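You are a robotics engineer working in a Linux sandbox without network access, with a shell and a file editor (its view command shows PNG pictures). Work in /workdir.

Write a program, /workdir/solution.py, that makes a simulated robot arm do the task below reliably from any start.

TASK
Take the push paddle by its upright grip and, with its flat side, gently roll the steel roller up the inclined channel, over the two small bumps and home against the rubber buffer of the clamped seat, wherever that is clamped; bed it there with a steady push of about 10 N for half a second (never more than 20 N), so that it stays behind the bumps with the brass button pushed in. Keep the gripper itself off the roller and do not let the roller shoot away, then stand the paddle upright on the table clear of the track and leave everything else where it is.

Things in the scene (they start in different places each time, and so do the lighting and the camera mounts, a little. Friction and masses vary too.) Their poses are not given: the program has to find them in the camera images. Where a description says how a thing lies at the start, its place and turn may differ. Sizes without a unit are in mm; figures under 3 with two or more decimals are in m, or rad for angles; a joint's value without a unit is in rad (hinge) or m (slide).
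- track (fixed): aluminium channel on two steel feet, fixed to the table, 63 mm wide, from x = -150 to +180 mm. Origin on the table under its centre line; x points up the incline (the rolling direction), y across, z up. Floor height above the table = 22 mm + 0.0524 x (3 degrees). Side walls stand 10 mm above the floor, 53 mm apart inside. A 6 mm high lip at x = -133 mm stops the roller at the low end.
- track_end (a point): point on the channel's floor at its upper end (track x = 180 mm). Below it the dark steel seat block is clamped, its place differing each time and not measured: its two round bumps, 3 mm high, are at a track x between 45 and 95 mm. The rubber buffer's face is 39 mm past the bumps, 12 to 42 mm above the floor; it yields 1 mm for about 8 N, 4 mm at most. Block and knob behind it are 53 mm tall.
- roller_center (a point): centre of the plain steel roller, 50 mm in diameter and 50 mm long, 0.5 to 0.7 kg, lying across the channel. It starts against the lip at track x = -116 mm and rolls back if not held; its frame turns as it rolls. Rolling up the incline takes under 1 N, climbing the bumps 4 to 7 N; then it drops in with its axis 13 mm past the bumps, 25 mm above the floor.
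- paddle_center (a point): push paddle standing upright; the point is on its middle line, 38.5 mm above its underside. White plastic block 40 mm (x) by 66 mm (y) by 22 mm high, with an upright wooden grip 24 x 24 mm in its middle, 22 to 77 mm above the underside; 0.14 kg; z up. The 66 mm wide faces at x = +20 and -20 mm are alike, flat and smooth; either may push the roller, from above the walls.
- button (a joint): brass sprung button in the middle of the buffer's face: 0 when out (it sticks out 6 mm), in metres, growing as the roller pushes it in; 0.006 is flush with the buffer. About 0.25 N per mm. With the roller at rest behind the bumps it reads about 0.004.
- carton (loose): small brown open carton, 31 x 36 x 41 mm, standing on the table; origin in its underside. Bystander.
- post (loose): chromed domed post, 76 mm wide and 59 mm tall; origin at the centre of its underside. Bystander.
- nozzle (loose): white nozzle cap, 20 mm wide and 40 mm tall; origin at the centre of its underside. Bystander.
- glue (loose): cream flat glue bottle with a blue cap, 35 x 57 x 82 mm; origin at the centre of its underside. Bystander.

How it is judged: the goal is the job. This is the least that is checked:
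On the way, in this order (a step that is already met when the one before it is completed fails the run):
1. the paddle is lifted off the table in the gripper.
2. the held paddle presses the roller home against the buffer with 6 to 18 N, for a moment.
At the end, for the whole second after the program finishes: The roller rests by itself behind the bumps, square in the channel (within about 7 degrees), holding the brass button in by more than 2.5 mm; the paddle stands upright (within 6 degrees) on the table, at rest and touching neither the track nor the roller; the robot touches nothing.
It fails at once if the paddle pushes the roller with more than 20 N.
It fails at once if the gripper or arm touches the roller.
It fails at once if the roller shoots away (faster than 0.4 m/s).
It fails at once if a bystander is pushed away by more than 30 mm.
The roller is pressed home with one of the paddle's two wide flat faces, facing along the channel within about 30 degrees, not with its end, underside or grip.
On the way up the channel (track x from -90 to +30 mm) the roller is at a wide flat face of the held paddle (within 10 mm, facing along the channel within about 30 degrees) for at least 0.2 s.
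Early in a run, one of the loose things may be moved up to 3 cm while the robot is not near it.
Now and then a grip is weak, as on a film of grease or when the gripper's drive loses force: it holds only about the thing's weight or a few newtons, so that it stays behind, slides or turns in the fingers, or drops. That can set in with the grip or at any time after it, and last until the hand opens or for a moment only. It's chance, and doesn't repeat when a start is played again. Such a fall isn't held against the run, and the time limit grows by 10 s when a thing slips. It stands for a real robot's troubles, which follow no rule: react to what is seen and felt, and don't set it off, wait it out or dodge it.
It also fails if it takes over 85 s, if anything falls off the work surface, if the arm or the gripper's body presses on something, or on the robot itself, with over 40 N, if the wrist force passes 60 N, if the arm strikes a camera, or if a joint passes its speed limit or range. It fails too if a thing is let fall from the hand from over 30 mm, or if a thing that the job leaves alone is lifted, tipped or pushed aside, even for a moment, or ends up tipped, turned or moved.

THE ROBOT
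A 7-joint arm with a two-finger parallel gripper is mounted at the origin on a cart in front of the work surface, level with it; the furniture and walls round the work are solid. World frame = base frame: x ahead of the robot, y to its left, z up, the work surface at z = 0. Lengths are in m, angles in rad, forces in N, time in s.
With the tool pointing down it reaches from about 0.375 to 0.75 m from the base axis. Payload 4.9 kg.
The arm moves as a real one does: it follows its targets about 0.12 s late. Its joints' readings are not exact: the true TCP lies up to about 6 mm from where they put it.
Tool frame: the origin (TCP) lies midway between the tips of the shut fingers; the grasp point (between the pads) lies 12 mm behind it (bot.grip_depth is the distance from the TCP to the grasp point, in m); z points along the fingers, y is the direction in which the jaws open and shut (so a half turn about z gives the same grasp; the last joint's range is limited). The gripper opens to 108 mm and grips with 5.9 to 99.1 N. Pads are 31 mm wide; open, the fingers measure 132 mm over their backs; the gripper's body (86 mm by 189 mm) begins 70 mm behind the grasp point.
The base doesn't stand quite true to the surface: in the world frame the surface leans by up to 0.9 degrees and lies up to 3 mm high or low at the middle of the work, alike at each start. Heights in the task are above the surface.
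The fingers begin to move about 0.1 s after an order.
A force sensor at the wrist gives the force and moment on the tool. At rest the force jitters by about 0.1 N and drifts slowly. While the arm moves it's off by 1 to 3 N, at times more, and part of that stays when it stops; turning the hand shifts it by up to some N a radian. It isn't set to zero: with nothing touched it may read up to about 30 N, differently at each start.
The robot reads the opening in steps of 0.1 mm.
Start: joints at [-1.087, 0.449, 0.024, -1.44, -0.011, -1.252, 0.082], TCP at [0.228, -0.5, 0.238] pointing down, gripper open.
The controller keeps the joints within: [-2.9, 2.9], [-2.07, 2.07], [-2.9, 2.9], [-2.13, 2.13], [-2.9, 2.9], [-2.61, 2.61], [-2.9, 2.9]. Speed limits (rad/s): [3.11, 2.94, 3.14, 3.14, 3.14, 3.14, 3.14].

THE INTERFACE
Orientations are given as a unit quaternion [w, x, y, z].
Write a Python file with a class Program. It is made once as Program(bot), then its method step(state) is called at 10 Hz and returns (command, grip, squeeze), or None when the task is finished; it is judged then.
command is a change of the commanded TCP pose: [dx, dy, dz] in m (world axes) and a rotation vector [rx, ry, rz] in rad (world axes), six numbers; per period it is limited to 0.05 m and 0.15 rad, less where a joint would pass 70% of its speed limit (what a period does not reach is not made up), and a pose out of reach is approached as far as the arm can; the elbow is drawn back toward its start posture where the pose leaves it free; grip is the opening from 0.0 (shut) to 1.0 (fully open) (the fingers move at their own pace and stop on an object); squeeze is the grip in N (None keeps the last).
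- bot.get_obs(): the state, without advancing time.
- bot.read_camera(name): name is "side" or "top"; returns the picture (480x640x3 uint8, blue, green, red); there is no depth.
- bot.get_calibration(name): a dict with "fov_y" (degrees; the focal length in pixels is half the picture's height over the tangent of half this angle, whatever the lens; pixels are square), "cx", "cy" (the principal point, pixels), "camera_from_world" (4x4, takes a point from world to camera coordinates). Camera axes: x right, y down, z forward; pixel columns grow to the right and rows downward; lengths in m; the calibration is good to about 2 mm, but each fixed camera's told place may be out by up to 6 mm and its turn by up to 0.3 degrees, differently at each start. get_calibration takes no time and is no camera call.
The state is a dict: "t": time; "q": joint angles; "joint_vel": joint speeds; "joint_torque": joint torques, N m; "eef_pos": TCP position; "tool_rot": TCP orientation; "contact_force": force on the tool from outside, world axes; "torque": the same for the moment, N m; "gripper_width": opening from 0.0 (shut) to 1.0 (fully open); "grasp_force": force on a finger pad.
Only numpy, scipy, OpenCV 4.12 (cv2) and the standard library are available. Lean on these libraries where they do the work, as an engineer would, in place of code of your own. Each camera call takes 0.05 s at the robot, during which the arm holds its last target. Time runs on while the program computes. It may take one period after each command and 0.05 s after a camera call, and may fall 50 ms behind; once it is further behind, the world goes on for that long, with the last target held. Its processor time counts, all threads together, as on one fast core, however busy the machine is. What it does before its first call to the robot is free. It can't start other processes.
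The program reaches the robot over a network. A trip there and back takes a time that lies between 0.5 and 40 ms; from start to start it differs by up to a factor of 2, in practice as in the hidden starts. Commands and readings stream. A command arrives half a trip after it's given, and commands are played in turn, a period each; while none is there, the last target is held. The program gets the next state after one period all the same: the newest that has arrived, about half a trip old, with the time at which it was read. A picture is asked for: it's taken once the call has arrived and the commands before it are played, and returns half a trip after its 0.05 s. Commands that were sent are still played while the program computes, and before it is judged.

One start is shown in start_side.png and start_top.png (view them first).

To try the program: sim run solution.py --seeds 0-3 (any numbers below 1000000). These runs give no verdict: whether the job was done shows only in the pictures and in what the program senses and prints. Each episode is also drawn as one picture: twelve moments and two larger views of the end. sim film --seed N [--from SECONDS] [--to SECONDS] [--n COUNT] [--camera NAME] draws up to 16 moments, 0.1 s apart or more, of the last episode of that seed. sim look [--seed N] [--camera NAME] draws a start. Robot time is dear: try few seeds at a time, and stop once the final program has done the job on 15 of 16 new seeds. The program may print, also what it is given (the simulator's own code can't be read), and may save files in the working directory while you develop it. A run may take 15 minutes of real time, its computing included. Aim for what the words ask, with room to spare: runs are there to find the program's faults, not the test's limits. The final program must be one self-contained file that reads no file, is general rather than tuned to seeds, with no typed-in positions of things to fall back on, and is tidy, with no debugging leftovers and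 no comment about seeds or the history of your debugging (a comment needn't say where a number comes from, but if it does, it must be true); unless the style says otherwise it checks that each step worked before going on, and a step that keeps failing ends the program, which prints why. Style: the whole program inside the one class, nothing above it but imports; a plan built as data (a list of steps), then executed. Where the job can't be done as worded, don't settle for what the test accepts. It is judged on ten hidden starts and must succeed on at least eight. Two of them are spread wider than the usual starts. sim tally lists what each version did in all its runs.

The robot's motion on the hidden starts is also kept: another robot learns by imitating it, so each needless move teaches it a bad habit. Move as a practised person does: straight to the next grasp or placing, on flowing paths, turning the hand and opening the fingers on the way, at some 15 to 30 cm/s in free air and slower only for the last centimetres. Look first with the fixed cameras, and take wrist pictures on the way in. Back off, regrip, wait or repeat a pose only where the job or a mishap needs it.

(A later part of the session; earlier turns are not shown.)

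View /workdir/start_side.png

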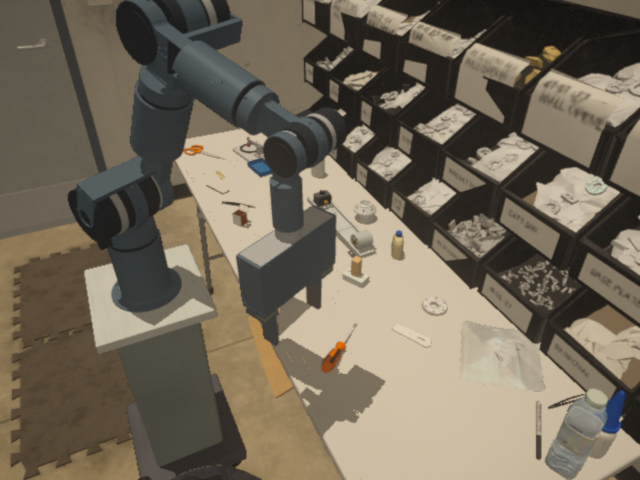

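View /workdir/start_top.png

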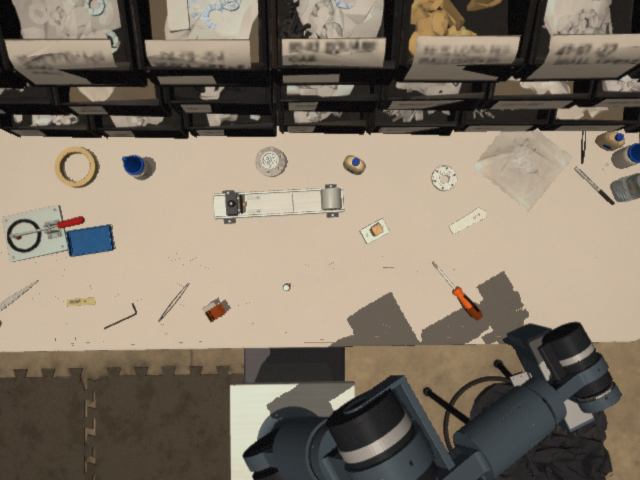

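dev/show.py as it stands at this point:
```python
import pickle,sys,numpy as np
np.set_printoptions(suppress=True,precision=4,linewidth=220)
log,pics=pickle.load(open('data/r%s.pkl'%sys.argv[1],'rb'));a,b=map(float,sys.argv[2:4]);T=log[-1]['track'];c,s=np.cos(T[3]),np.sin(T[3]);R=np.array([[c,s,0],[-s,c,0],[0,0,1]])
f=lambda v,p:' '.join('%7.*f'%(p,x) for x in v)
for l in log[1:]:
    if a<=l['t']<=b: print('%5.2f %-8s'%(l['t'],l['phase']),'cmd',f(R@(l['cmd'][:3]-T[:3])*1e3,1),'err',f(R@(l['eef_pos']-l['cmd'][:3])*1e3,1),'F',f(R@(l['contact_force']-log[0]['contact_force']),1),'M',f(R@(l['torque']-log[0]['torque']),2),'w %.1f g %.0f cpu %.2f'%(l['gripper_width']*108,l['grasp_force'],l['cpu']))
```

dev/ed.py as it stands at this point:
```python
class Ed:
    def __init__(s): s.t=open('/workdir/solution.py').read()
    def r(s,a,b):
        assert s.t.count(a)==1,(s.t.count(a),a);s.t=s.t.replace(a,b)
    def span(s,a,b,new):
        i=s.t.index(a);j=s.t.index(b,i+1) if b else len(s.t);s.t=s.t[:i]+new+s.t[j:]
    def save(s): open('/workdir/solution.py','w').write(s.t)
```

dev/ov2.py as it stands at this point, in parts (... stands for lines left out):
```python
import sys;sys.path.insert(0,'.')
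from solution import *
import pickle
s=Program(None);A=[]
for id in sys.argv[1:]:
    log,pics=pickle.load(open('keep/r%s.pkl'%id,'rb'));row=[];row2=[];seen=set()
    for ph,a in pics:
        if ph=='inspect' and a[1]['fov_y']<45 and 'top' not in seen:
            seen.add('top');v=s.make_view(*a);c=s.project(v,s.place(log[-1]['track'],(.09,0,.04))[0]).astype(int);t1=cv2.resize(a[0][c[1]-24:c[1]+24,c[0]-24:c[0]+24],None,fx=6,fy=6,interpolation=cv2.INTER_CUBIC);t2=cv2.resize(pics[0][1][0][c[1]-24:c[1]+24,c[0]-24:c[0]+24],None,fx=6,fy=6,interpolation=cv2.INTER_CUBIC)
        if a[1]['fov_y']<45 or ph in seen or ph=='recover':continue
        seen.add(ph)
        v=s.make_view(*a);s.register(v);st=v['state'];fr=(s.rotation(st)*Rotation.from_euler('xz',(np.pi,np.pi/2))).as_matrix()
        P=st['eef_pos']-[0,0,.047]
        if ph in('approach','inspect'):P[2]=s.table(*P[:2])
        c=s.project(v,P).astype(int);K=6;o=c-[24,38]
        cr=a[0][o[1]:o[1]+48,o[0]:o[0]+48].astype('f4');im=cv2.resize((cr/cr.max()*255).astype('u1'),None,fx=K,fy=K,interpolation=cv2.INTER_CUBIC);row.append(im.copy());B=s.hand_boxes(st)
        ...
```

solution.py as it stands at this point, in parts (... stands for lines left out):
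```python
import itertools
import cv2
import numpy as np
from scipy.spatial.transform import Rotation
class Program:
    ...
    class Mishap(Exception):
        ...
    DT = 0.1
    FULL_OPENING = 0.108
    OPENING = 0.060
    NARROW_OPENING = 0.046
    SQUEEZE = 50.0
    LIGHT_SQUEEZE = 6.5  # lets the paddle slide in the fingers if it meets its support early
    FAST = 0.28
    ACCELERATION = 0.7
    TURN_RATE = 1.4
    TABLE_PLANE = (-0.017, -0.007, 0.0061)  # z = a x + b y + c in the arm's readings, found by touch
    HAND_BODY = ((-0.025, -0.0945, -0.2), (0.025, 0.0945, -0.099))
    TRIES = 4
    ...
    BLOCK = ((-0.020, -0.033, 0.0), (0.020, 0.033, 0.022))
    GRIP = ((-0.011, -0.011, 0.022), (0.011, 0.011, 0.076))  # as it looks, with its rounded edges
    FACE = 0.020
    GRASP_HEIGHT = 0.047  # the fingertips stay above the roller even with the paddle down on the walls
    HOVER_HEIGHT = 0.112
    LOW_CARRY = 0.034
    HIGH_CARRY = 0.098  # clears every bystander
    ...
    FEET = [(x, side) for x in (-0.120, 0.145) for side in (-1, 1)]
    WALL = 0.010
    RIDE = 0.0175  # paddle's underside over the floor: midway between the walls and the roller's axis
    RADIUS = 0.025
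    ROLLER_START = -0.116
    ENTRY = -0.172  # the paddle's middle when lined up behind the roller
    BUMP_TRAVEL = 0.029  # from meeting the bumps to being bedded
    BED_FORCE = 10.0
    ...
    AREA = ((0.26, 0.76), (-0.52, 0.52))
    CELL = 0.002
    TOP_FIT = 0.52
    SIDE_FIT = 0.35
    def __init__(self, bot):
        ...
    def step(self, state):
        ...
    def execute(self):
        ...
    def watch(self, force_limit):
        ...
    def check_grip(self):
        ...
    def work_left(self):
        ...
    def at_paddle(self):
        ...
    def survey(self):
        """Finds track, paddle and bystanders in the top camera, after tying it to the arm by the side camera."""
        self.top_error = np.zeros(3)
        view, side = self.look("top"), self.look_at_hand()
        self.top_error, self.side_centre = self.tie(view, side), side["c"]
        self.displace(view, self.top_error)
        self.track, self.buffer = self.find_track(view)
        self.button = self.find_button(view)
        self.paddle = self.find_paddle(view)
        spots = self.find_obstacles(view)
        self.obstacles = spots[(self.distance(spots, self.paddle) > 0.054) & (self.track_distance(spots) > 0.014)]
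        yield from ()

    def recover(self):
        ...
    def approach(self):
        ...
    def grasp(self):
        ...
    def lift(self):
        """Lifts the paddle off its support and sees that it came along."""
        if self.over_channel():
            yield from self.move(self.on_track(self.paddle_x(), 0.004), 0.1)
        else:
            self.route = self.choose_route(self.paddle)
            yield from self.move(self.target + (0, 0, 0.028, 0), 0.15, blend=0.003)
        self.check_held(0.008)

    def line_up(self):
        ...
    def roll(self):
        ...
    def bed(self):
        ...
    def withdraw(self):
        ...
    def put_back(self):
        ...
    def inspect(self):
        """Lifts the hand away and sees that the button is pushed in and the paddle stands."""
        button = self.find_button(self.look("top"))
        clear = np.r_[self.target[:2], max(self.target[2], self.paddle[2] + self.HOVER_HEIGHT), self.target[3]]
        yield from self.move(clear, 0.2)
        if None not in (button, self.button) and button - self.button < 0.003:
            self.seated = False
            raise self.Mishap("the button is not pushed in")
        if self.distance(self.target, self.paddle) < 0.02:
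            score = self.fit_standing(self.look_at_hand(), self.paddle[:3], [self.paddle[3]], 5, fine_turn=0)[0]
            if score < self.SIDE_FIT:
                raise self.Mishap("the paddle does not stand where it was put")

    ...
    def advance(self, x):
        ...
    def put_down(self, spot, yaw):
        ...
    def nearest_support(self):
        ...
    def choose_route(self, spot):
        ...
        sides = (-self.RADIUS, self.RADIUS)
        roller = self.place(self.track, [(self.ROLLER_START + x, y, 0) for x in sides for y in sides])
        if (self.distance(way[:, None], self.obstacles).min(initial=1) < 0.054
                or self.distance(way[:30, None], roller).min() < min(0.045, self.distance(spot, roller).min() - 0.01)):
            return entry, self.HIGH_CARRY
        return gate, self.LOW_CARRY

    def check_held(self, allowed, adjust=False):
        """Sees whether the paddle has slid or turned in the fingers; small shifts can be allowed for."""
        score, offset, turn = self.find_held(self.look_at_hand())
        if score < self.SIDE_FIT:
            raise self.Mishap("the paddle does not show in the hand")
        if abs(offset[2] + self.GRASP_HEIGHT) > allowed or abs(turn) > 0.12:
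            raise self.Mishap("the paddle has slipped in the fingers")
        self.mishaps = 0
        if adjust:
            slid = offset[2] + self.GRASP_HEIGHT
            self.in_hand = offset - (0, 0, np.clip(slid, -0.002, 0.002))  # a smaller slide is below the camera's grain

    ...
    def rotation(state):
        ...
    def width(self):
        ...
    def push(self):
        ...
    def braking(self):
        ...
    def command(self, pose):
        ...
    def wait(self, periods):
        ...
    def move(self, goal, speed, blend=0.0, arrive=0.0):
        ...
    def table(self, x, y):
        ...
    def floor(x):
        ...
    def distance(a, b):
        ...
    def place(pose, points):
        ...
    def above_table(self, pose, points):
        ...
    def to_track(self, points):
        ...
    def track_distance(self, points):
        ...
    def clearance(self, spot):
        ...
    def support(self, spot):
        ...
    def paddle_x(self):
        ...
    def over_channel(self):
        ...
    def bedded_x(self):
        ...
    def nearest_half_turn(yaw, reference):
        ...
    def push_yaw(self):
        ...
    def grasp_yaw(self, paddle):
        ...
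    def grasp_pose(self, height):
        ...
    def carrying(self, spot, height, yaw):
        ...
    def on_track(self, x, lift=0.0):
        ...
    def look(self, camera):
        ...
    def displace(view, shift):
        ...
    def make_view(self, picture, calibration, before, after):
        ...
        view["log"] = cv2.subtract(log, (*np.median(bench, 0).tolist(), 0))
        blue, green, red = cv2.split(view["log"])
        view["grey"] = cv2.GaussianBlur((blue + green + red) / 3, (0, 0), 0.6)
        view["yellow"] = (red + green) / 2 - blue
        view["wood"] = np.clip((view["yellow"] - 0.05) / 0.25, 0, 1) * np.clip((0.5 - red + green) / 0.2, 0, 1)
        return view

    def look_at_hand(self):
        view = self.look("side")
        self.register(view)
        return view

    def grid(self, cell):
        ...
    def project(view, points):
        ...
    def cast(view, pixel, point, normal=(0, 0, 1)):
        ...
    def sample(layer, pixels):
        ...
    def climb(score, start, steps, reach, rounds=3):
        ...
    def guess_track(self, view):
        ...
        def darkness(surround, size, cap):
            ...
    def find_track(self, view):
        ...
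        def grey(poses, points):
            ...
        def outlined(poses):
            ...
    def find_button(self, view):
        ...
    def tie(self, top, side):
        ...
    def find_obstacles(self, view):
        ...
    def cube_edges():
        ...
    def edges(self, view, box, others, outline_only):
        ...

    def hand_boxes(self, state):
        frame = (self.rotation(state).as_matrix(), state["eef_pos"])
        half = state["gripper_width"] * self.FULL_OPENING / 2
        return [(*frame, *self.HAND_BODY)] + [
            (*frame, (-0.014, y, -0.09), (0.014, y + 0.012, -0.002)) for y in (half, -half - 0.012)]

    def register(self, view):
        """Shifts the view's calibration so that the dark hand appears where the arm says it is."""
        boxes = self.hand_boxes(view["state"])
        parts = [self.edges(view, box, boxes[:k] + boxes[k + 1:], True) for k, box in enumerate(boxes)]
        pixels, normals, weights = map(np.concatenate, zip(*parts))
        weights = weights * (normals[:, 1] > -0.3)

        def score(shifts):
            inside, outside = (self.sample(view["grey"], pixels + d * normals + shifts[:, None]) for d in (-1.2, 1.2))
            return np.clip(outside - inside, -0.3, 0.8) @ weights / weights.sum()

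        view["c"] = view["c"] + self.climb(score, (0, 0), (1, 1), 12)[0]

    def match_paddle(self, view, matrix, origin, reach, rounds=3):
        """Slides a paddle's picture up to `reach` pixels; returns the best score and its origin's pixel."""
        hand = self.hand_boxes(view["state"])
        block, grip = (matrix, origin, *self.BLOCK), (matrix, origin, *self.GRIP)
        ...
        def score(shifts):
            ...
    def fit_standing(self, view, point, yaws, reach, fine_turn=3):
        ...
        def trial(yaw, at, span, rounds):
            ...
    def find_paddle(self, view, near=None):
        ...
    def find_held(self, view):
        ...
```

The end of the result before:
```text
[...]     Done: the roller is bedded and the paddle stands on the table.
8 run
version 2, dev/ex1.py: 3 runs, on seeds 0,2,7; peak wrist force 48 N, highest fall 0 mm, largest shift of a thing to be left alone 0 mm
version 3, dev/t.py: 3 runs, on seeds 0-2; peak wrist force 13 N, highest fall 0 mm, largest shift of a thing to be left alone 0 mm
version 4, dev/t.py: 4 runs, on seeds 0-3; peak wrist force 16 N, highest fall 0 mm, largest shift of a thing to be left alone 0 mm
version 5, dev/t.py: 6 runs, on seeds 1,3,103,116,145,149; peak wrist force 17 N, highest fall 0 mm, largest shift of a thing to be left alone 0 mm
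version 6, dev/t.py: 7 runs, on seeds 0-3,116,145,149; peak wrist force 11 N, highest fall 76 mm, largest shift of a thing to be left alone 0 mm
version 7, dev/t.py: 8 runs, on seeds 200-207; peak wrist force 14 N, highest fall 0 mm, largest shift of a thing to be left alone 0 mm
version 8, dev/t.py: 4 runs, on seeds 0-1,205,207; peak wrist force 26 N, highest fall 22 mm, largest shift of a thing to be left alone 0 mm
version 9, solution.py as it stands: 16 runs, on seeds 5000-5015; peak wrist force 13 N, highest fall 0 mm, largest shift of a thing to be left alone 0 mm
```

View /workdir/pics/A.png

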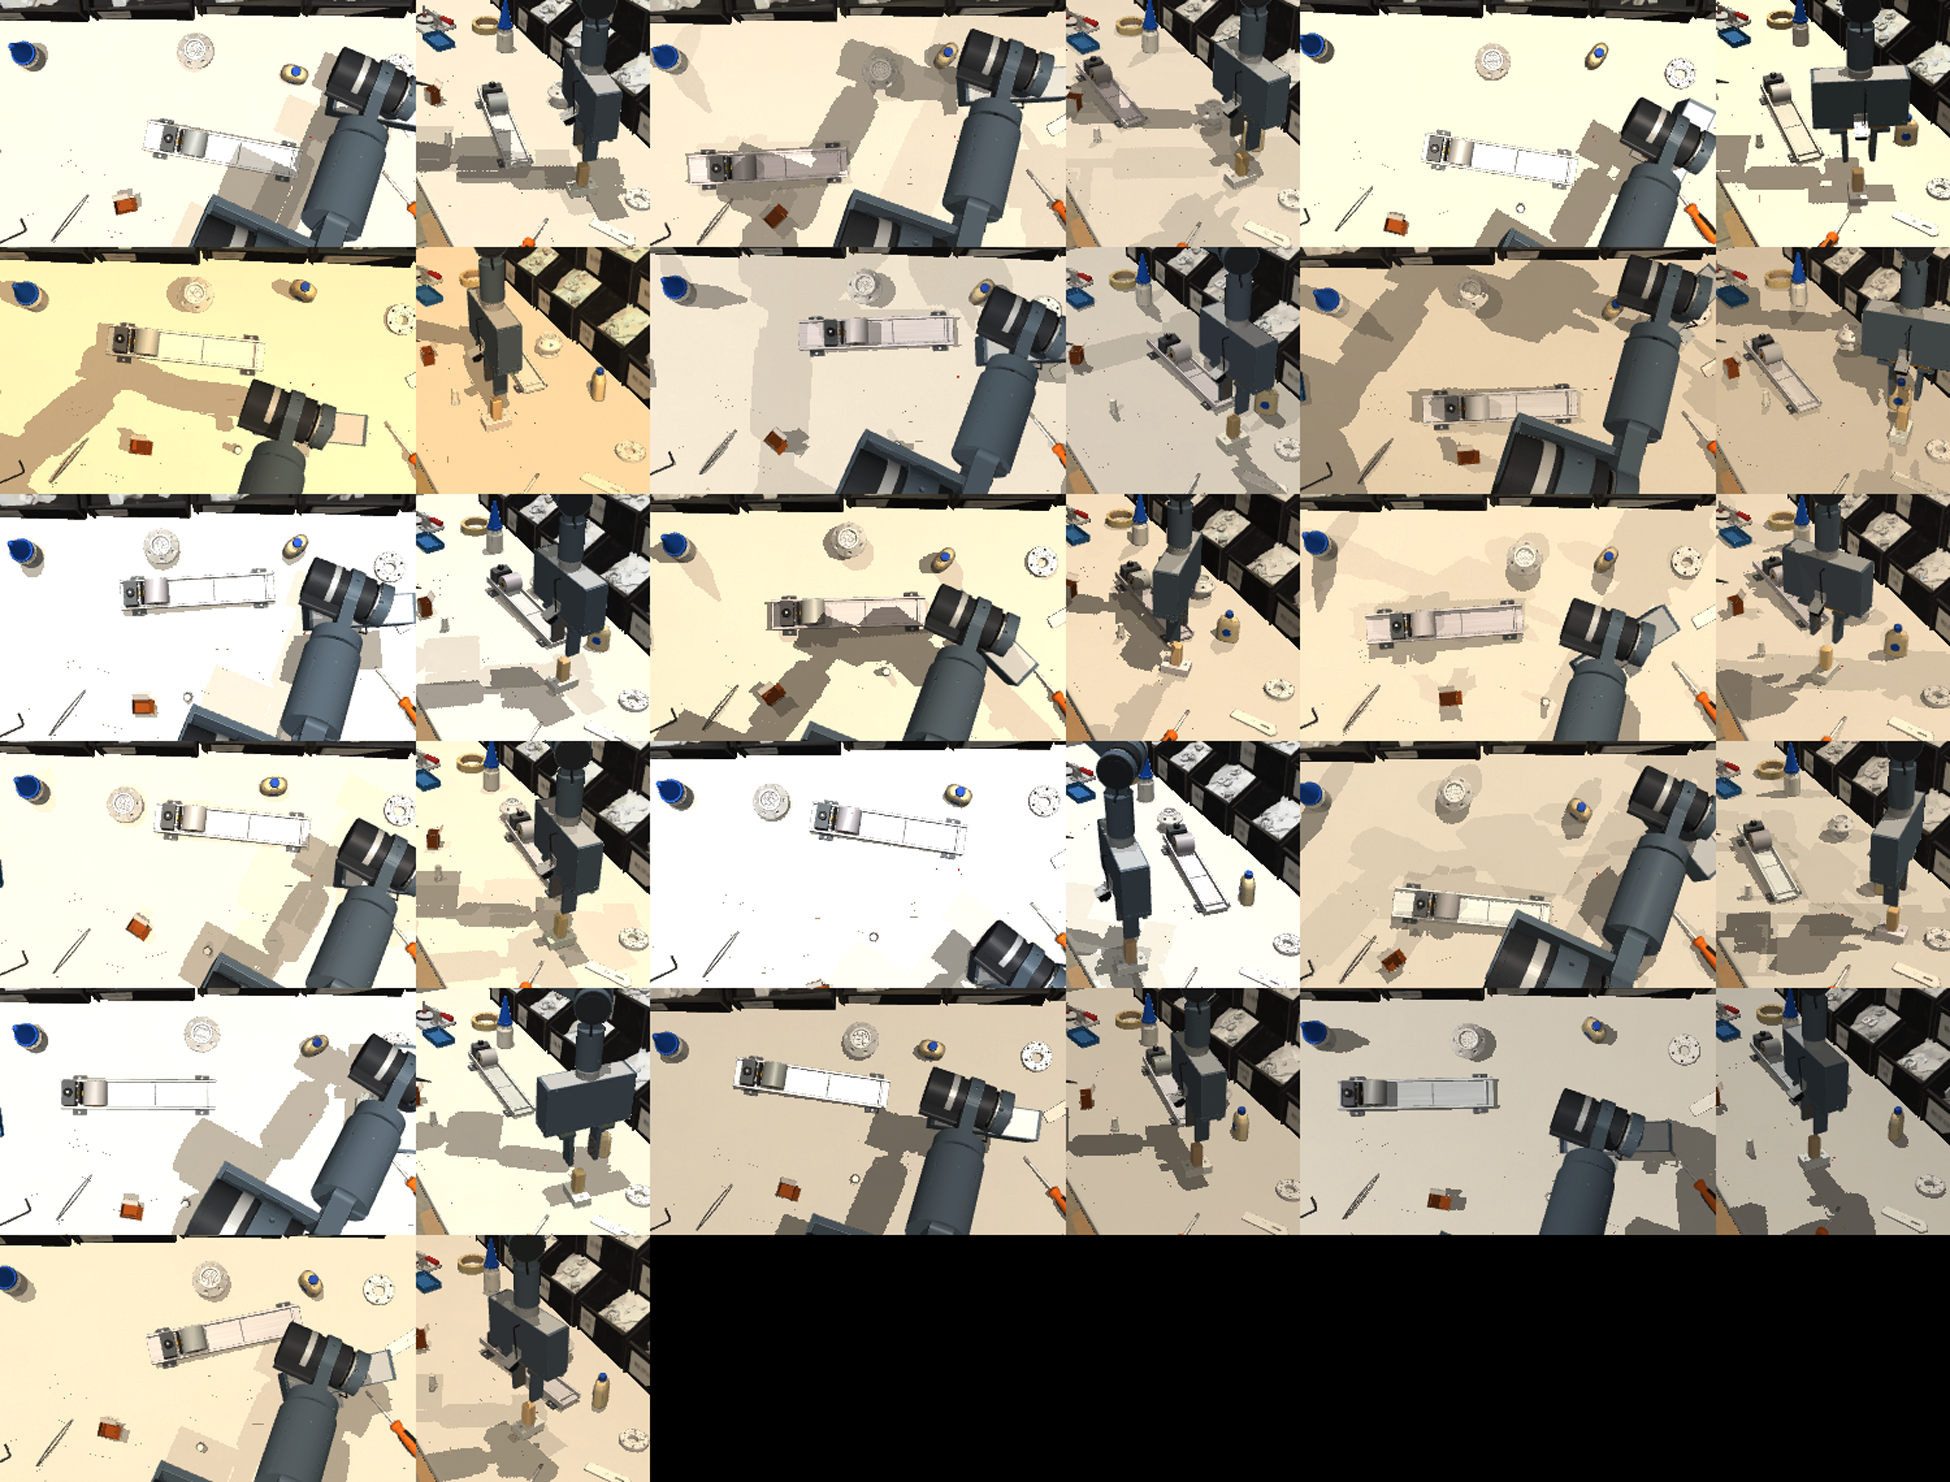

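```bash
cd /workdir; sim film --seed 5007 --from 2.8 --to 5.8 --n 12 --camera side; sim film --seed 5001 --from 3.0 --to 5.8 --n 12 --camera side; cat dev/v_dev.py dev/wrap.py > dev/t.py; sim run dev/t.py --seeds 5001,5007 | grep -v 'printed\|^      '| cut -c1-130
```

```text
picture: /workdir/pics/part_0_5007.png
picture: /workdir/pics/part_1_5001.png
seed 5001: ran (23.58 s, 0.37 s of it while the program computed)
  peaks (forces smoothed over 0.04 s; joint_speed as a share of its limit): {'wrist_N': 10.68, 'joint_speed': 0.23}
    tie [-0.0013  0.0027  0.    ]
    paddle [[0.829, 0.603, -0.289, -0.002, 0.852], [0.418, 0.691, -0.186, -0.004, 2.67]]
    hover [-0.0006  0.0015 -0.    ] [-0.      0.0012] 0.65
    held lift 0.25 [ 0.      0.0063 -0.0266] 0.2
    3.7 s, lift: the paddle does not show in the hand
    held lift 0.26 [ 0.      0.0056 -0.0267] 0.2
    5.3 s, lift: the paddle does not show in the hand
    id 234457
    paddle [[0.819, 0.601, -0.287, -0.002, 0.815], [0.41, 0.692, -0.186, -0.004, 2.925]]
    hover [ 0.0006  0.0009 -0.    ] [0.0006 0.0009] 0.73
    held lift 0.57 [ 0.     -0.0014 -0.0447] 0.0
    held line up 0.82 [ 0.     -0.0008 -0.0485] 0.0
    bed 0.0014310947376937229 10.474406511208322 [ 0.8  0.3  0.6  1.5  0.1 -0.4  0.2 -0.   0.4  0.3  0.5  2.6  5.1  4.6  3.3  2.9 
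    18.4 s, bed: held 10.5 N against the buffer
    held withdraw 0.77 [ 0.     -0.0016 -0.0477] 0.0
    button 0.08720187544874475 0.0932415201830227
    stands 0.7064374140943224
    Done: the roller is bedded and the paddle stands on the table.
seed 5007: ran (22.89 s, 0.28 s of it while the program computed)
  peaks (forces smoothed over 0.04 s; joint_speed as a share of its limit): {'wrist_N': 12.22, 'joint_speed': 0.3}
    tie [-0.0037 -0.0043  0.    ]
    paddle [[0.762, 0.491, -0.237, -0.001, 0.785], [0.487, 0.663, -0.17, -0.004, 0.411]]
    hover [0.001  0.0019 0.    ] [0.0008 0.0044] 0.88
    held lift 0.66 [ 0.    -0.001 -0.034] 0.0
    3.4 s, lift: the paddle has slipped in the fingers
    held lift 0.66 [ 0.     -0.0004 -0.0329] 0.0
    5.0 s, lift: the paddle has slipped in the fingers
    id 187805
    paddle [[0.76, 0.492, -0.235, -0.001, 0.785], [0.462, 0.66, -0.174, -0.004, 3.015]]
    hover [ 0.001   0.0019 -0.    ] [0.0003 0.0034] 0.88
    held lift 0.59 [ 0.      0.0013 -0.0458] 0.0
    held line up 0.89 [ 0.      0.0022 -0.0478] 0.0
    bed 0.0026313336509828505 10.358535998894025 [-0.1 -0.3  0.7  0.  -0.2 -1.  -0.2  0.3  0.4  0.9  0.5  0.3  3.5  5.9  4.6  3.6 
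    17.8 s, bed: held 10.4 N against the buffer
    held withdraw 0.8 [ 0.      0.0015 -0.0486] 0.0
    button 0.11501106049470657 0.11959922953760906
    stands 0.8765853932817346
    Done: the roller is bedded and the paddle stands on the table.
seed 5001 drawn, picture: /workdir/pics/film_65_5001.png
seed 5007 drawn, picture: /workdir/pics/film_65_5007.png
2 run
```

```bash
cd /workdir; cp data/r*.pkl keep/; sed -i "s/ph in seen or ph=='recover'/ph in seen or ph in('recover','survey')/" dev/ov2.py; python3 dev/ov2.py 234457 187805; python3 dev/show.py 187805 2.7 3.6 | cut -c1-140
```

View /workdir/pics/A.png

```text
 2.77 grasp    cmd  -236.7    69.1    49.8 err    -0.2     0.6     1.4 F    -0.2     0.4    -0.8 M   -0.01    0.01    0.03 w 52.7 g 0 cpu 0.
 2.87 grasp    cmd  -236.7    69.1    49.8 err    -0.2     0.3     0.2 F     0.1     0.2    -0.2 M   -0.02    0.00    0.04 w 40.2 g 0 cpu 0.
 2.97 grasp    cmd  -236.7    69.1    49.8 err    -0.1     0.4     0.3 F     0.2     0.2     0.0 M    0.01   -0.01    0.01 w 27.1 g 0 cpu 0.
 3.07 lift     cmd  -236.7    69.1    49.8 err    -0.2     0.2     0.5 F     0.0     0.0    -1.5 M    0.01   -0.01    0.02 w 23.9 g 50 cpu 0
 3.17 lift     cmd  -236.7    69.1    56.8 err    -0.1    -0.0    -6.1 F     0.3     0.0    -2.2 M   -0.03    0.02    0.01 w 23.9 g 50 cpu 0
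 3.27 lift     cmd  -236.7    69.1    68.9 err     0.2     0.7   -14.0 F     0.5    -0.6    -2.1 M    0.01   -0.03    0.03 w 23.9 g 50 cpu 0
 3.37 recover  cmd  -236.7    69.1    76.1 err    -0.1     0.2   -10.7 F     0.1    -0.6    -1.0 M   -0.00   -0.00    0.02 w 23.9 g 50 cpu 0
 3.52 recover  cmd  -236.7    69.1    76.3 err    -0.7    -1.1     0.5 F    -0.0     0.0    -0.8 M   -0.01    0.00    0.02 w 24.2 g 6 cpu 0.
```

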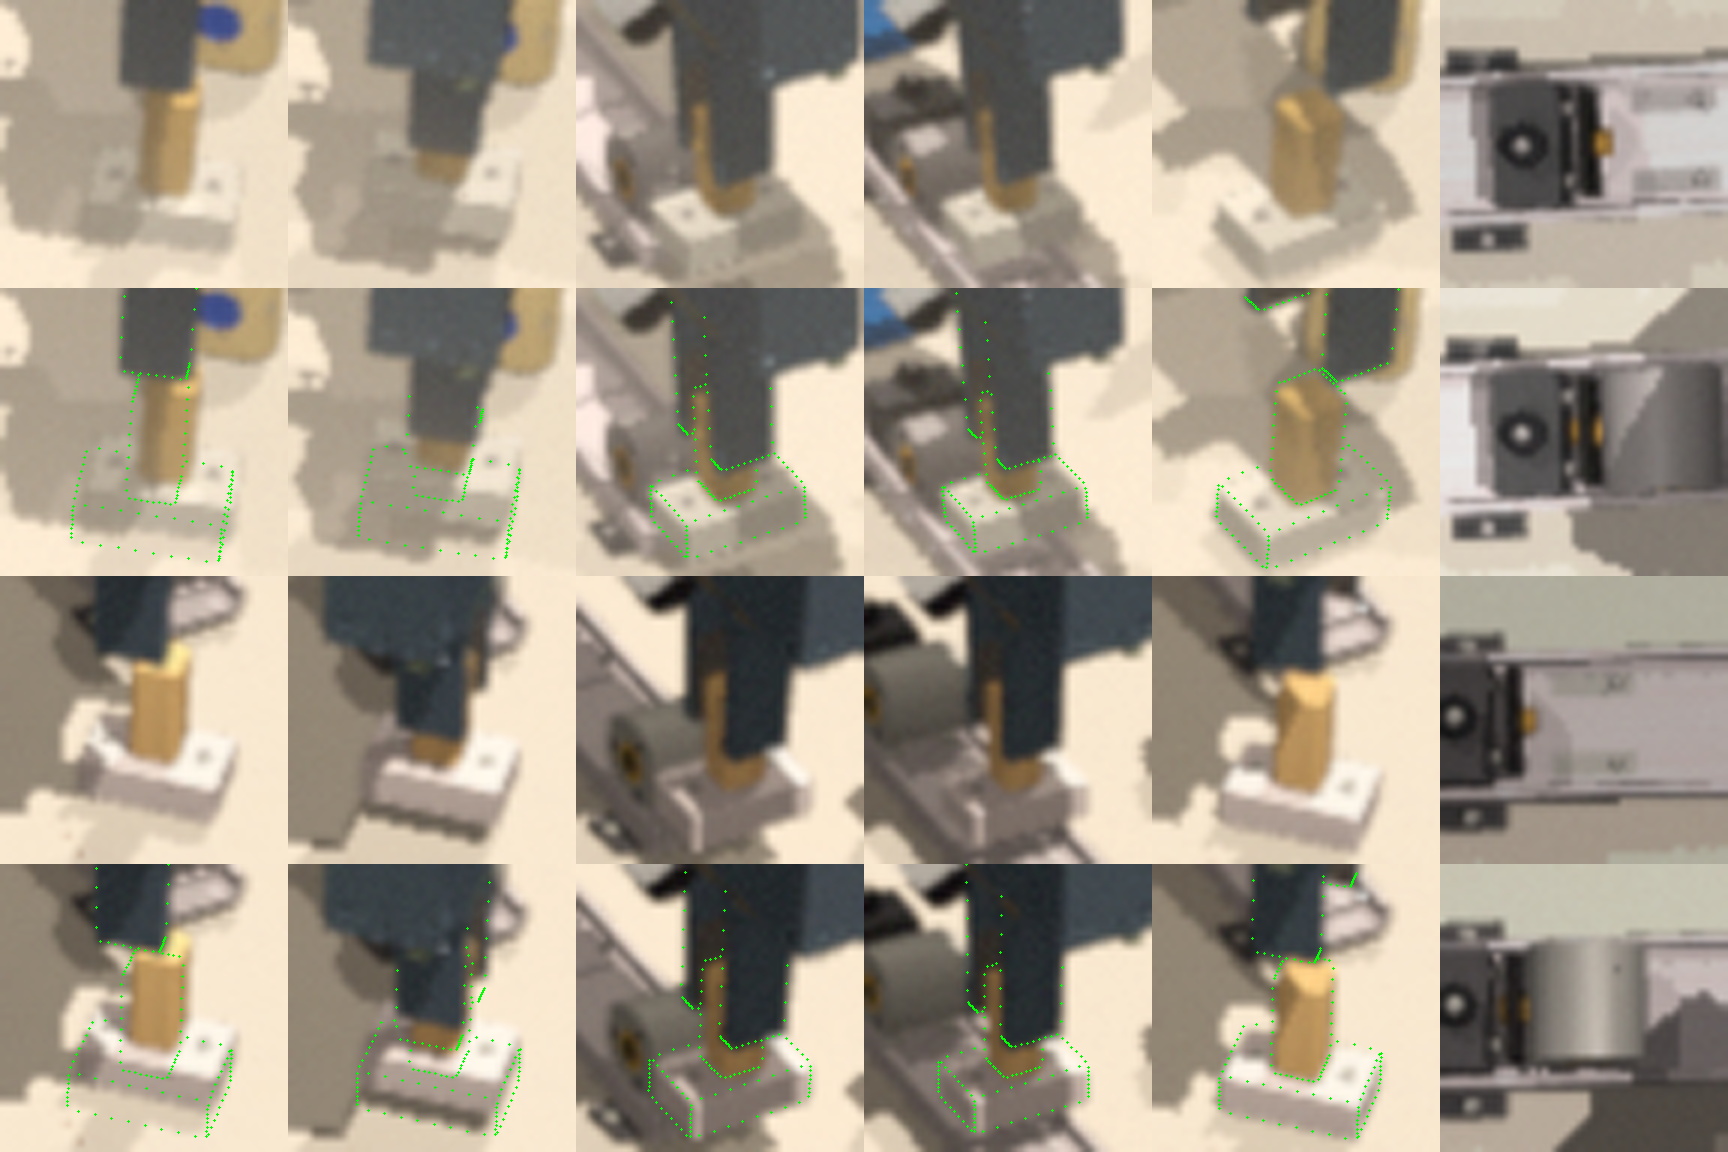

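```bash
cd /workdir; cat > dev/p7.py <<'E'
import sys;sys.path.insert(0,'.')
from solution import *
import pickle,glob
np.set_printoptions(suppress=True,precision=1,linewidth=220)
s=Program(None);oc=Program.climb
def reg(v,c,reach):
    if c is not None: v['c']=c.copy()
    if reach is None:return
    s.climb=lambda f,a,b,r:oc(f,a,b,reach);s.register(v);del s.climb
skip={'161788','275882','579863','543335','638547','211586','268150','174472','238112'}
for hov,held in((12,12),(1,1),(1,0),(1,None)):
    Z={};H=[];S=[]
    for f in sorted(glob.glob('keep/r*.pkl')):
        log,pics=pickle.load(open(f,'rb'));c=None
        for ph,a in pics:
            if a[1]['fov_y']<45:continue
            v=s.make_view(*a);v['block_share']=.2
            if ph=='survey':reg(v,None,12);c=v['c']
            elif ph=='approach':reg(v,c,hov);H.append(v['c']-c);c=v['c']
            elif ph in('lift','line up','withdraw') and f[6:12] not in skip:
                reg(v,c,held);sc,o,t=s.find_held(v);Z.setdefault(ph,[]).append(o[2]*1e3+47);S.append((sc,abs(t)))
    print(hov,held,'hover',np.min(H,0),np.max(H,0),'min score %.2f max turn %.1f'%(np.min(S,0)[0],np.max(S,0)[1]))
    for k in Z:print('   ',k,np.array(Z[k]))
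E
python3 dev/p7.py
```

```text
12 12 hover [ 0.  -0.8] [1.8 1.8] min score 0.23 max turn 0.2
    lift [ 9.7 14.1 14.4 20.4 20.3  6.7 -0.9  0.9  0.9  0.8  0.3  1.7 -0.1]
    line up [-0.8 -1.5  0.7  0.7  0.2 -2.2 -1.2 -0.3 -0.9]
    withdraw [-2.1 -0.4  0.7 -2.1 -0.1  0.2 -1.8 -0.3 -0.3]
1 1 hover [ 0.  -0.8] [1.8 1.8] min score 0.51 max turn 0.1
    lift [ 8.8  4.   1.2  1.5  1.2  2.3 -0.9  0.9  0.9  0.8  0.3  1.7 -0.1]
    line up [-0.8 -1.5  0.7  0.7  0.2 -2.2 -1.2 -0.3 -0.9]
    withdraw [-2.1 -0.4  0.7 -2.1 -0.1  0.2 -1.8 -0.3 -0.3]
1 0 hover [ 0.  -0.8] [1.8 1.8] min score 0.51 max turn 0.1
    lift [ 4.2  4.   1.2  1.5  1.2  2.3 -0.9  0.9  0.9  0.8  0.3  1.7 -0.1]
    line up [-0.8 -1.5  0.7  0.7  0.2 -2.2 -1.2 -0.3 -0.9]
    withdraw [-2.1 -0.4  0.7 -2.1 -0.1  0.2 -1.8 -0.3 -0.3]
1 None hover [ 0.  -0.8] [1.8 1.8] min score 0.50 max turn 0.1
    lift [-1.2 -1.1  1.4  0.9 -0.2  1.6 -1.4  0.   0.9 -0.   0.3 -1.8 -0.9]
    line up [ 1.5  2.4  0.2  1.7  1.7 -1.8  0.  -1.8  0.7]
    withdraw [ 0.9  3.4 -0.   3.8  1.7  1.1  1.2 -0.9  3.6]
```

```bash
cd /workdir; cat > dev/fix.py <<'E'
import sys;sys.path.insert(0,'dev')
from ed import Ed
for path in('/workdir/dev/v_dev.py','/workdir/solution.py'):
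    e=Ed();e.t=open(path).read()
    e.span("    def look_at_hand","    def grid(",'''    def look_at_hand(self, search=1):
        """A side view; its last known error is refined by searching some pixels around it for the hand."""
        view = self.look("side")
        if self.side_centre is not None:
            view["c"] = self.side_centre
        if search:
            self.register(view, search)
        return view

''')
    e.r("def register(self, view):","def register(self, view, search):");e.r("(1, 1), 12)[0]","(1, 1), search)[0]")
    e.r('self.look("top"), self.look_at_hand()','self.look("top"), self.look_at_hand(search=12)')
    e.r("        self.check_held(0.008)","        self.check_held(0.008, search=0)  # the hand may be end-on to the camera, and then is hard to place")
    e.r("def check_held(self, allowed, adjust=False):","def check_held(self, allowed, search=1, adjust=False):")
    e.r("self.find_held(self.look_at_hand())","self.find_held(self.look_at_hand(search))")
    e.r("button - self.button < 0.003:","button - self.button < 0.0025:")
    open(path,'w').write(e.t)
E
python3 dev/fix.py; echo '{"234457":["none",0,0,1],"187805":["lift",0,99,1]}' > dev/faults.json
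cat dev/v_dev.py dev/wrap.py dev/fault.py > dev/t.py; sim run dev/t.py --seeds 5001,5007 | grep -v 'printed\|^      \|drawn'| cut -c1-110
```

```text
seed 5001: ran (15.72 s, 0.13 s of it while the program computed)
  peaks (forces smoothed over 0.04 s; joint_speed as a share of its limit): {'wrist_N': 10.91, 'joint_speed': 
    tie [-0.0013  0.0027  0.    ]
    paddle [[0.829, 0.603, -0.289, -0.002, 0.852], [0.418, 0.691, -0.186, -0.004, 2.67]]
    hover [-0.0006  0.0015 -0.    ] [-0.      0.0012] 0.64
    held lift 0.53 [ 0.     -0.0007 -0.0463] 0.0
    held line up 0.83 [ 0.     -0.0008 -0.0476] 0.0
    id 234457
    bed 0.002112586737549809 10.304800714861896 [ 0.1  0.5  0.5  0.4 -0.2  0.3  0.1  0.   0.1  0.6  0.7  0.6  
    10.5 s, bed: held 10.3 N against the buffer
    held withdraw 0.75 [ 0.     -0.0016 -0.0477] 0.0
    button 0.08720187544874475 0.09328093318741872
    stands 0.6990126770416806
    Done: the roller is bedded and the paddle stands on the table.
seed 5007: ran (18.97 s, 0.18 s of it while the program computed)
  peaks (forces smoothed over 0.04 s; joint_speed as a share of its limit): {'wrist_N': 12.0, 'joint_speed': 0
    tie [-0.0037 -0.0043  0.    ]
    paddle [[0.762, 0.491, -0.237, -0.001, 0.785], [0.487, 0.663, -0.17, -0.004, 0.411]]
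    hover [0.001  0.0019 0.    ] [0.0008 0.0044] 0.88
    FAULT lift 3.0 99 1
    held lift 0.62 [ 0.     -0.0002 -0.0639] 0.0
    3.4 s, lift: the paddle has slipped in the fingers
    held lift 0.6 [ 0.      0.002  -0.0474] 0.10000000000000003
    6.1 s, line up: the grip has lost its force
    id 187805
    held lift 0.83 [ 0.     -0.0014 -0.0483] 0.0
    held line up 0.87 [ 0.      0.     -0.0479] 0.0
    bed 0.0038623073521414433 9.896741002930401 [ 0.4  1.1  0.   0.3 -0.2 -0.4 -0.5 -0.4  0.6  0.8  0.9  0.5  
    13.9 s, bed: held 9.9 N against the buffer
    held withdraw 0.87 [ 0.     -0.0007 -0.0486] 0.0
    button 0.11501106049470657 0.12015595816948309
    stands 0.8864392323629082
    Done: the roller is bedded and the paddle stands on the table.
2 run
```

```bash
cd /workdir; python3 dev/show.py 187805 5.7 8 | cut -c1-140; python3 - <<'E'
import pickle,glob,collections
for f in sorted(glob.glob('/workdir/data/r*.pkl')):
    log,_=pickle.load(open(f,'rb'));print(f[-10:-4],dict(collections.Counter(round(l['grasp_force']) for l in log if l['phase'] in('line up','roll','bed','withdraw'))),end='; ')
E
```

```bash
cd /workdir; sim run solution.py --seeds 6000-6007 > dev/f1.txt; grep -v 'printed\|drawn' dev/f1.txt | sed 's/(forces.*limit)//'
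```

```text
 5.77 line up  cmd  -224.2    56.5   142.4 err    -8.0     7.6    -5.9 F    -0.5     0.2    -0.4 M    0.06    0.07    0.03 w 23.9 g 50 cpu 0
 5.87 line up  cmd  -212.4    43.7   143.3 err   -13.2    13.4    -0.9 F    -1.6     1.6    -0.5 M    0.06    0.05    0.04 w 23.9 g 50 cpu 0
 5.97 line up  cmd  -199.0    29.2   144.2 err   -16.8    17.0     0.6 F    -0.6     0.3     0.0 M    0.05    0.04    0.06 w 23.9 g 50 cpu 0
 6.07 recover  cmd  -187.2    16.4   145.1 err   -15.9    16.1     0.8 F     1.1     1.2    -1.7 M   -0.01   -0.04    0.06 w 24.1 g 12 cpu 0
 6.17 recover  cmd  -180.0     8.0   140.9 err   -10.5    11.3     5.2 F     1.1    -2.0    -1.9 M   -0.07   -0.11    0.09 w 23.9 g 50 cpu 0
 6.27 recover  cmd  -177.9     4.3   132.3 err    -4.2     5.5    10.7 F     1.4    -1.2    -0.7 M   -0.08   -0.15    0.08 w 23.9 g 50 cpu 0
 6.37 recover  cmd  -179.4     3.5   117.0 err     0.4     1.5    17.7 F     1.1    -0.4    -0.2 M   -0.04   -0.12    0.07 w 23.9 g 50 cpu 0
 6.47 recover  cmd  -181.3     2.5    97.1 err     1.7     0.3    23.5 F     1.1    -0.6    -2.1 M   -0.02   -0.08    0.07 w 23.9 g 50 cpu 0
 6.57 recover  cmd  -183.2     1.5    77.6 err     1.8     0.8    24.3 F     0.1    -1.7    -0.1 M    0.02   -0.05    0.07 w 23.9 g 50 cpu 0
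 6.67 recover  cmd  -184.6     0.8    62.9 err     1.6     1.0    19.6 F    -0.4    -0.9    -2.6 M    0.00   -0.03    0.08 w 23.9 g 50 cpu 0
 6.77 recover  cmd  -185.5     0.3    53.2 err     0.8     1.3    13.3 F    -0.6    -0.1    -1.6 M    0.02   -0.03    0.10 w 24.1 g 6 cpu 0.
 6.87 recover  cmd  -186.0     0.0    48.3 err     0.2     1.1     7.3 F     0.9    -0.2    -1.5 M   -0.00   -0.04    0.08 w 24.1 g 6 cpu 0.
 6.97 recover  cmd  -186.0     0.0    47.3 err    -0.5     0.3     3.0 F     2.7     0.9    11.8 M    0.19   -0.43    0.08 w 24.1 g 6 cpu 0.
 7.07 recover  cmd  -186.0     0.0    48.2 err    -0.7     0.0     0.9 F     2.2     1.4    12.4 M    0.30   -0.34    0.07 w 24.1 g 6 cpu 0.
 7.17 recover  cmd  -186.0     0.0    48.2 err    -0.6     0.2     0.5 F     0.2     0.1     0.1 M   -0.00   -0.05    0.08 w 31.4 g 0 cpu 0.
 7.27 grasp    cmd  -186.0     0.0    48.2 err    -0.5     0.1     0.4 F     0.2     0.1     0.1 M    0.00   -0.06    0.08 w 42.8 g 0 cpu 0.
 7.37 grasp    cmd  -186.0     0.0    48.2 err    -0.4    -0.1     0.3 F     0.4     0.1     0.1 M   -0.02   -0.05    0.07 w 45.6 g 0 cpu 0.
 7.47 grasp    cmd  -186.0     0.0    48.2 err    -0.3    -0.2     0.2 F     0.3     0.2     0.3 M    0.01   -0.06    0.07 w 38.8 g 0 cpu 0.
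 7.57 grasp    cmd  -186.0     0.0    48.2 err    -0.3    -0.2     0.2 F     0.2     0.1     0.3 M    0.00   -0.05    0.08 w 26.3 g 0 cpu 0.
 7.67 lift     cmd  -186.0     0.0    48.2 err    -0.2    -0.2     0.1 F     0.2     0.6     0.1 M    0.03   -0.03    0.08 w 23.9 g 50 cpu 0
 7.77 lift     cmd  -186.0     0.0    55.2 err    -0.1     0.2    -6.6 F     0.3     0.2    -1.6 M   -0.01   -0.05    0.08 w 23.9 g 50 cpu 0
 7.87 lift     cmd  -186.0     0.0    67.4 err     0.3     1.1   -14.4 F     0.3     0.6    -3.3 M    0.02   -0.05    0.08 w 23.9 g 50 cpu 0
 7.97 line up  cmd  -186.0     0.0    74.6 err    -0.0     0.3   -11.0 F     0.2    -0.1    -2.0 M    0.01   -0.07    0.09 w 23.9 g 50 cpu 0
161788 {50: 76, 31: 2}; 174472 {50: 69}; 187805 {50: 72}; 211586 {50: 70}; 234457 {50: 73}; 238112 {50: 67}; 268150 {50: 78}; 275882 {50: 70}; 355225 {50: 7, 34: 74}; 379915 {50: 78}; 411738 {50: 79}; 543335 {50: 72}; 545101 {49: 71}; 572511 {50: 69}; 579863 {50: 77}; 580859 {50: 72}; 635687 {50: 73}; 638547 {50: 93};
```

```text
seed 6000: ran (15.59 s, 0.12 s of it while the program computed)
  peaks : {'wrist_N': 14.29, 'joint_speed': 0.53}
    10.7 s, bed: held 9.6 N against the buffer
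    Done: the roller is bedded and the paddle stands on the table.
seed 6001: ran (14.12 s, 0.2 s of it while the program computed)
  peaks : {'wrist_N': 10.64, 'joint_speed': 0.37}
    9.8 s, bed: held 9.9 N against the buffer
    Done: the roller is bedded and the paddle stands on the table.
seed 6002: ran (17.62 s, 0.19 s of it while the program computed)
  peaks : {'wrist_N': 11.46, 'joint_speed': 0.18}
    5.1 s, roll: the grip has lost its force
    12.8 s, bed: held 9.5 N against the buffer
    Done: the roller is bedded and the paddle stands on the table.
seed 6003: ran (17.19 s, 0.21 s of it while the program computed)
  peaks : {'wrist_N': 12.56, 'joint_speed': 0.55}
    12.5 s, bed: held 9.8 N against the buffer
    Done: the roller is bedded and the paddle stands on the table.
seed 6004: ran (14.51 s, 0.13 s of it while the program computed)
  peaks : {'wrist_N': 10.39, 'joint_speed': 0.2}
    9.9 s, bed: held 10.2 N against the buffer
    Done: the roller is bedded and the paddle stands on the table.
seed 6005: ran (15.09 s, 0.12 s of it while the program computed)
  peaks : {'wrist_N': 11.61, 'joint_speed': 0.28}
    9.8 s, bed: held 10.3 N against the buffer
    Done: the roller is bedded and the paddle stands on the table.
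seed 6006: ran (15.2 s, 0.17 s of it while the program computed)
  peaks : {'wrist_N': 10.79, 'joint_speed': 0.25}
    10.2 s, bed: held 9.8 N against the buffer
    Done: the roller is bedded and the paddle stands on the table.
seed 6007: ran (16.82 s, 0.19 s of it while the program computed)
  peaks : {'wrist_N': 10.49, 'joint_speed': 0.34}
    11.2 s, bed: held 10.3 N against the buffer
    Done: the roller is bedded and the paddle stands on the table.
8 run
```

```bash
cd /workdir; sim run solution.py --seeds 6008-6015 > dev/f2.txt; grep -v 'printed\|drawn' dev/f2.txt| sed 's/(forces.*limit)//'; sim tally | tail -2; grep -n 'DEV\|dbg\|seed\|open(' solution.py
python3 - <<'E'
import cv2,glob,numpy as np
A=[]
for s in range(6000,6016):
    im=cv2.imread(sorted(glob.glob('/workdir/pics/film_*_%d.png'%s))[-1]);A.append(np.hstack([im[800:990,130:450],im[810:1000,830:1010]]))
cv2.imwrite('/workdir/pics/A.png',cv2.resize(np.vstack([np.hstack(A[i:i+3]+[A[0]*0]*(3-len(A[i:i+3]))) for i in range(0,16,3)]),None,fx=1.3,fy=1.3,interpolation=cv2.INTER_CUBIC))
E
```

View /workdir/pics/A.png

```text
seed 6008: ran (15.78 s, 0.2 s of it while the program computed)
  peaks : {'wrist_N': 13.65, 'joint_speed': 0.45}
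    10.7 s, bed: held 10.2 N against the buffer
    Done: the roller is bedded and the paddle stands on the table.
seed 6009: ran (15.37 s, 0.2 s of it while the program computed)
  peaks : {'wrist_N': 10.33, 'joint_speed': 0.26}
    10.3 s, bed: held 10.5 N against the buffer
    Done: the roller is bedded and the paddle stands on the table.
seed 6010: ran (16.12 s, 0.2 s of it while the program computed)
  peaks : {'wrist_N': 10.87, 'joint_speed': 0.24}
    10.4 s, bed: held 10.4 N against the buffer
    Done: the roller is bedded and the paddle stands on the table.
seed 6011: ran (13.72 s, 0.2 s of it while the program computed)
  peaks : {'wrist_N': 13.57, 'joint_speed': 0.35}
    9.2 s, bed: held 9.8 N against the buffer
    Done: the roller is bedded and the paddle stands on the table.
seed 6012: ran (15.31 s, 0.23 s of it while the program computed)
  peaks : {'wrist_N': 12.11, 'joint_speed': 0.38}
    10.2 s, bed: held 9.8 N against the buffer
    Done: the roller is bedded and the paddle stands on the table.
seed 6013: ran (16.33 s, 0.2 s of it while the program computed)
  peaks : {'wrist_N': 11.81, 'joint_speed': 0.54}
    11.1 s, bed: held 10.3 N against the buffer
    Done: the roller is bedded and the paddle stands on the table.
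seed 6014: ran (16.48 s, 0.2 s of it while the program computed)
  peaks : {'wrist_N': 11.44, 'joint_speed': 0.39}
    10.8 s, bed: held 10.5 N against the buffer
    Done: the roller is bedded and the paddle stands on the table.
seed 6015: ran (15.54 s, 0.27 s of it while the program computed)
  peaks : {'wrist_N': 12.08, 'joint_speed': 0.54}
    10.5 s, bed: held 9.7 N against the buffer
    Done: the roller is bedded and the paddle stands on the table.
8 run
version 11, dev/t.py: 2 runs, on seeds 5001,5007; peak wrist force 12 N, highest fall 0 mm, largest shift of a thing to be left alone 0 mm
version 12, solution.py as it stands: 16 runs, on seeds 6000-6015; peak wrist force 14 N, highest fall 0 mm, largest shift of a thing to be left alone 0 mm
```

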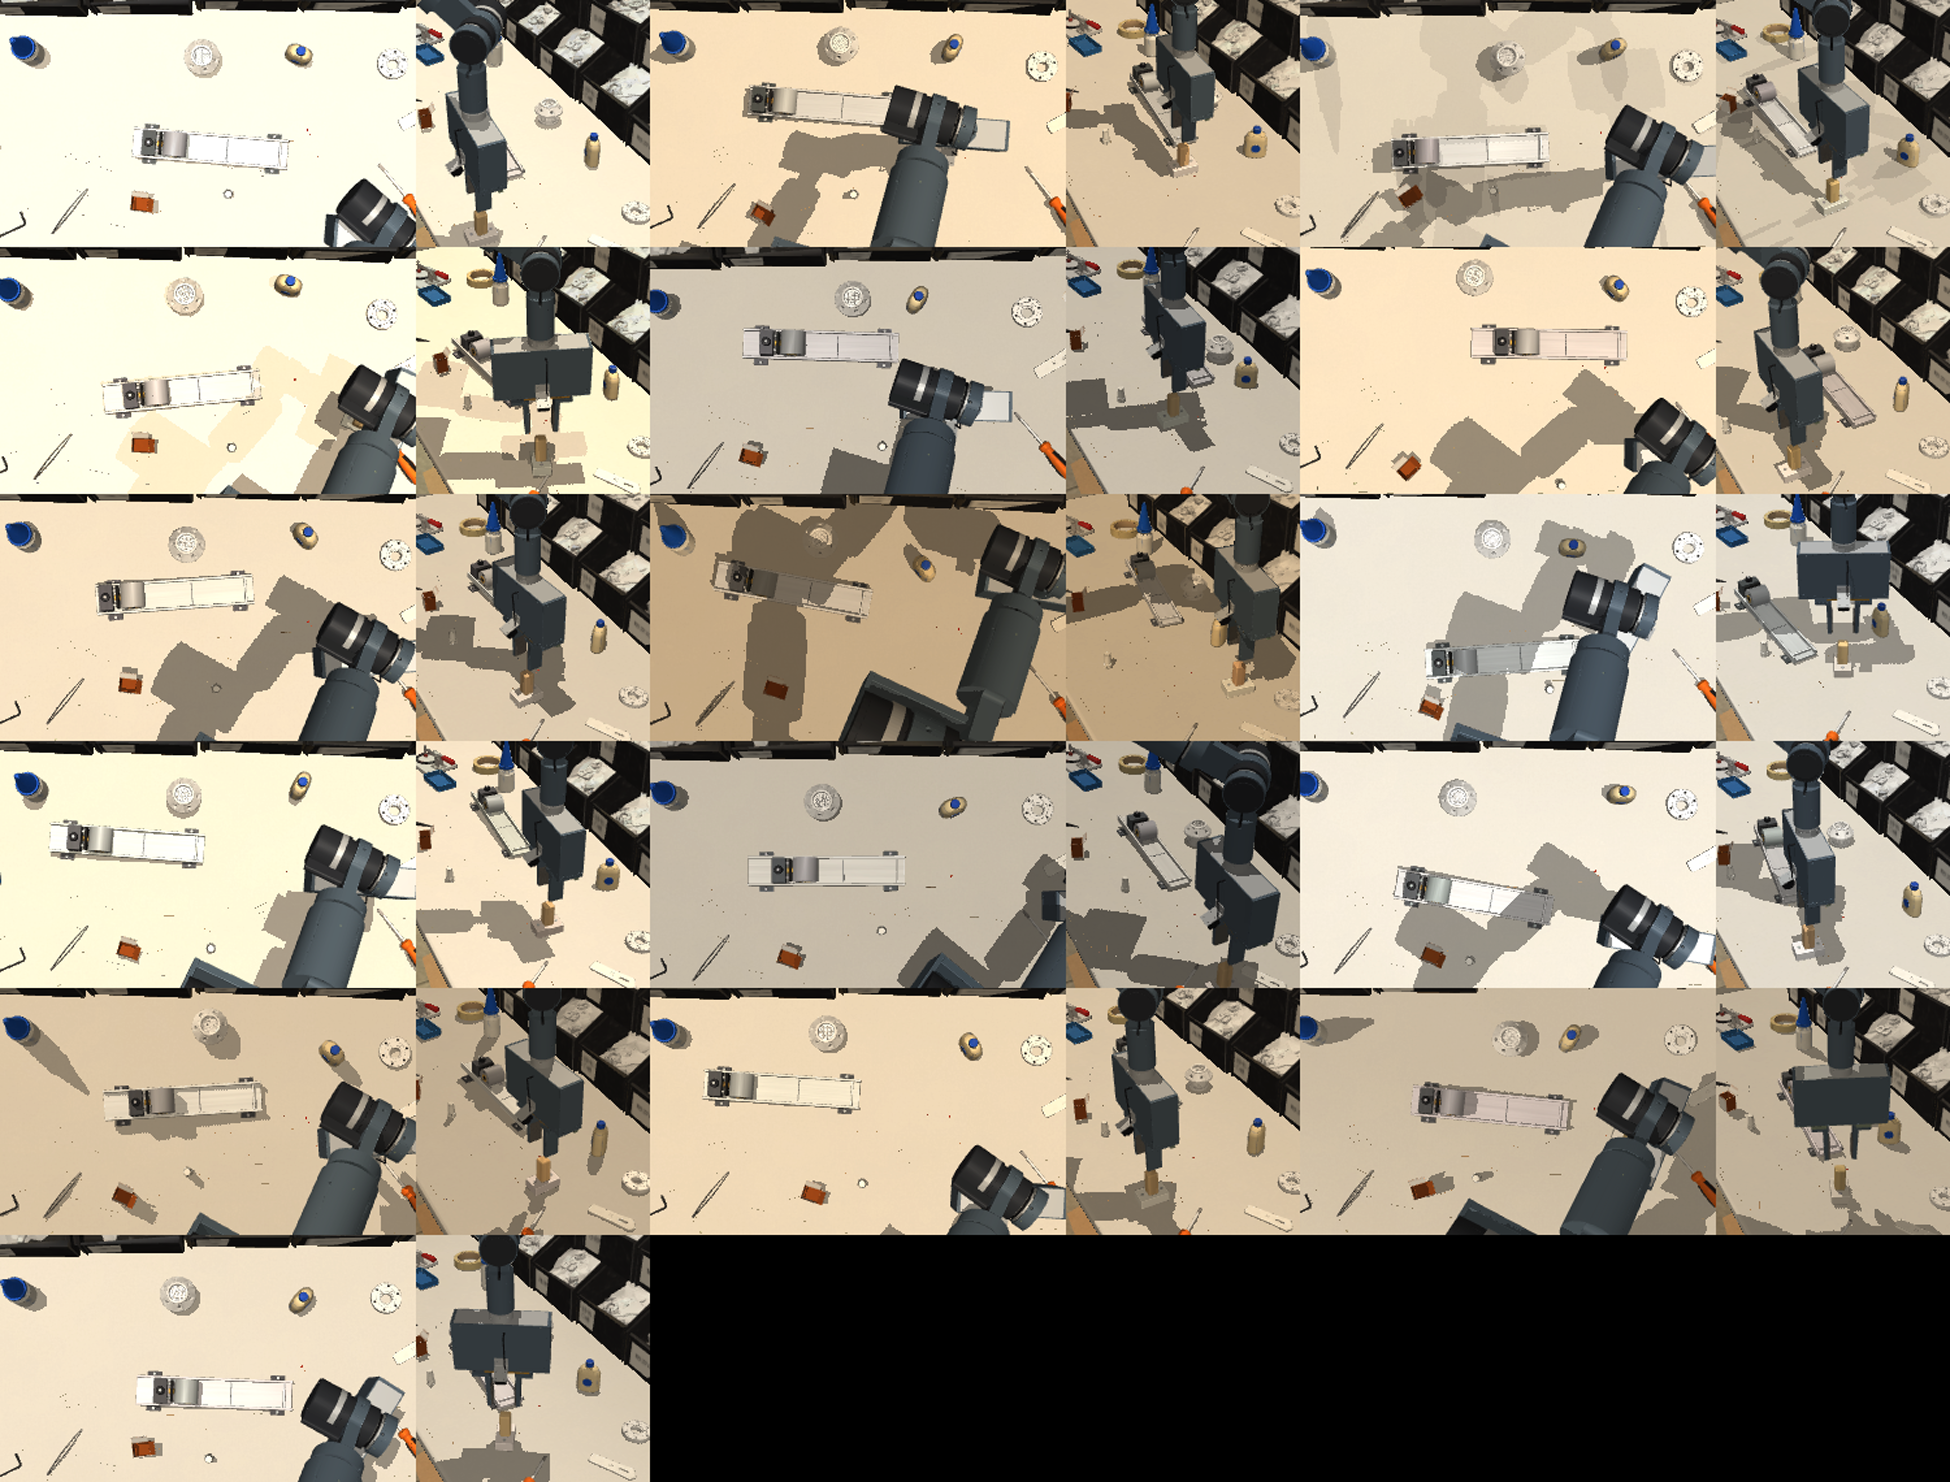

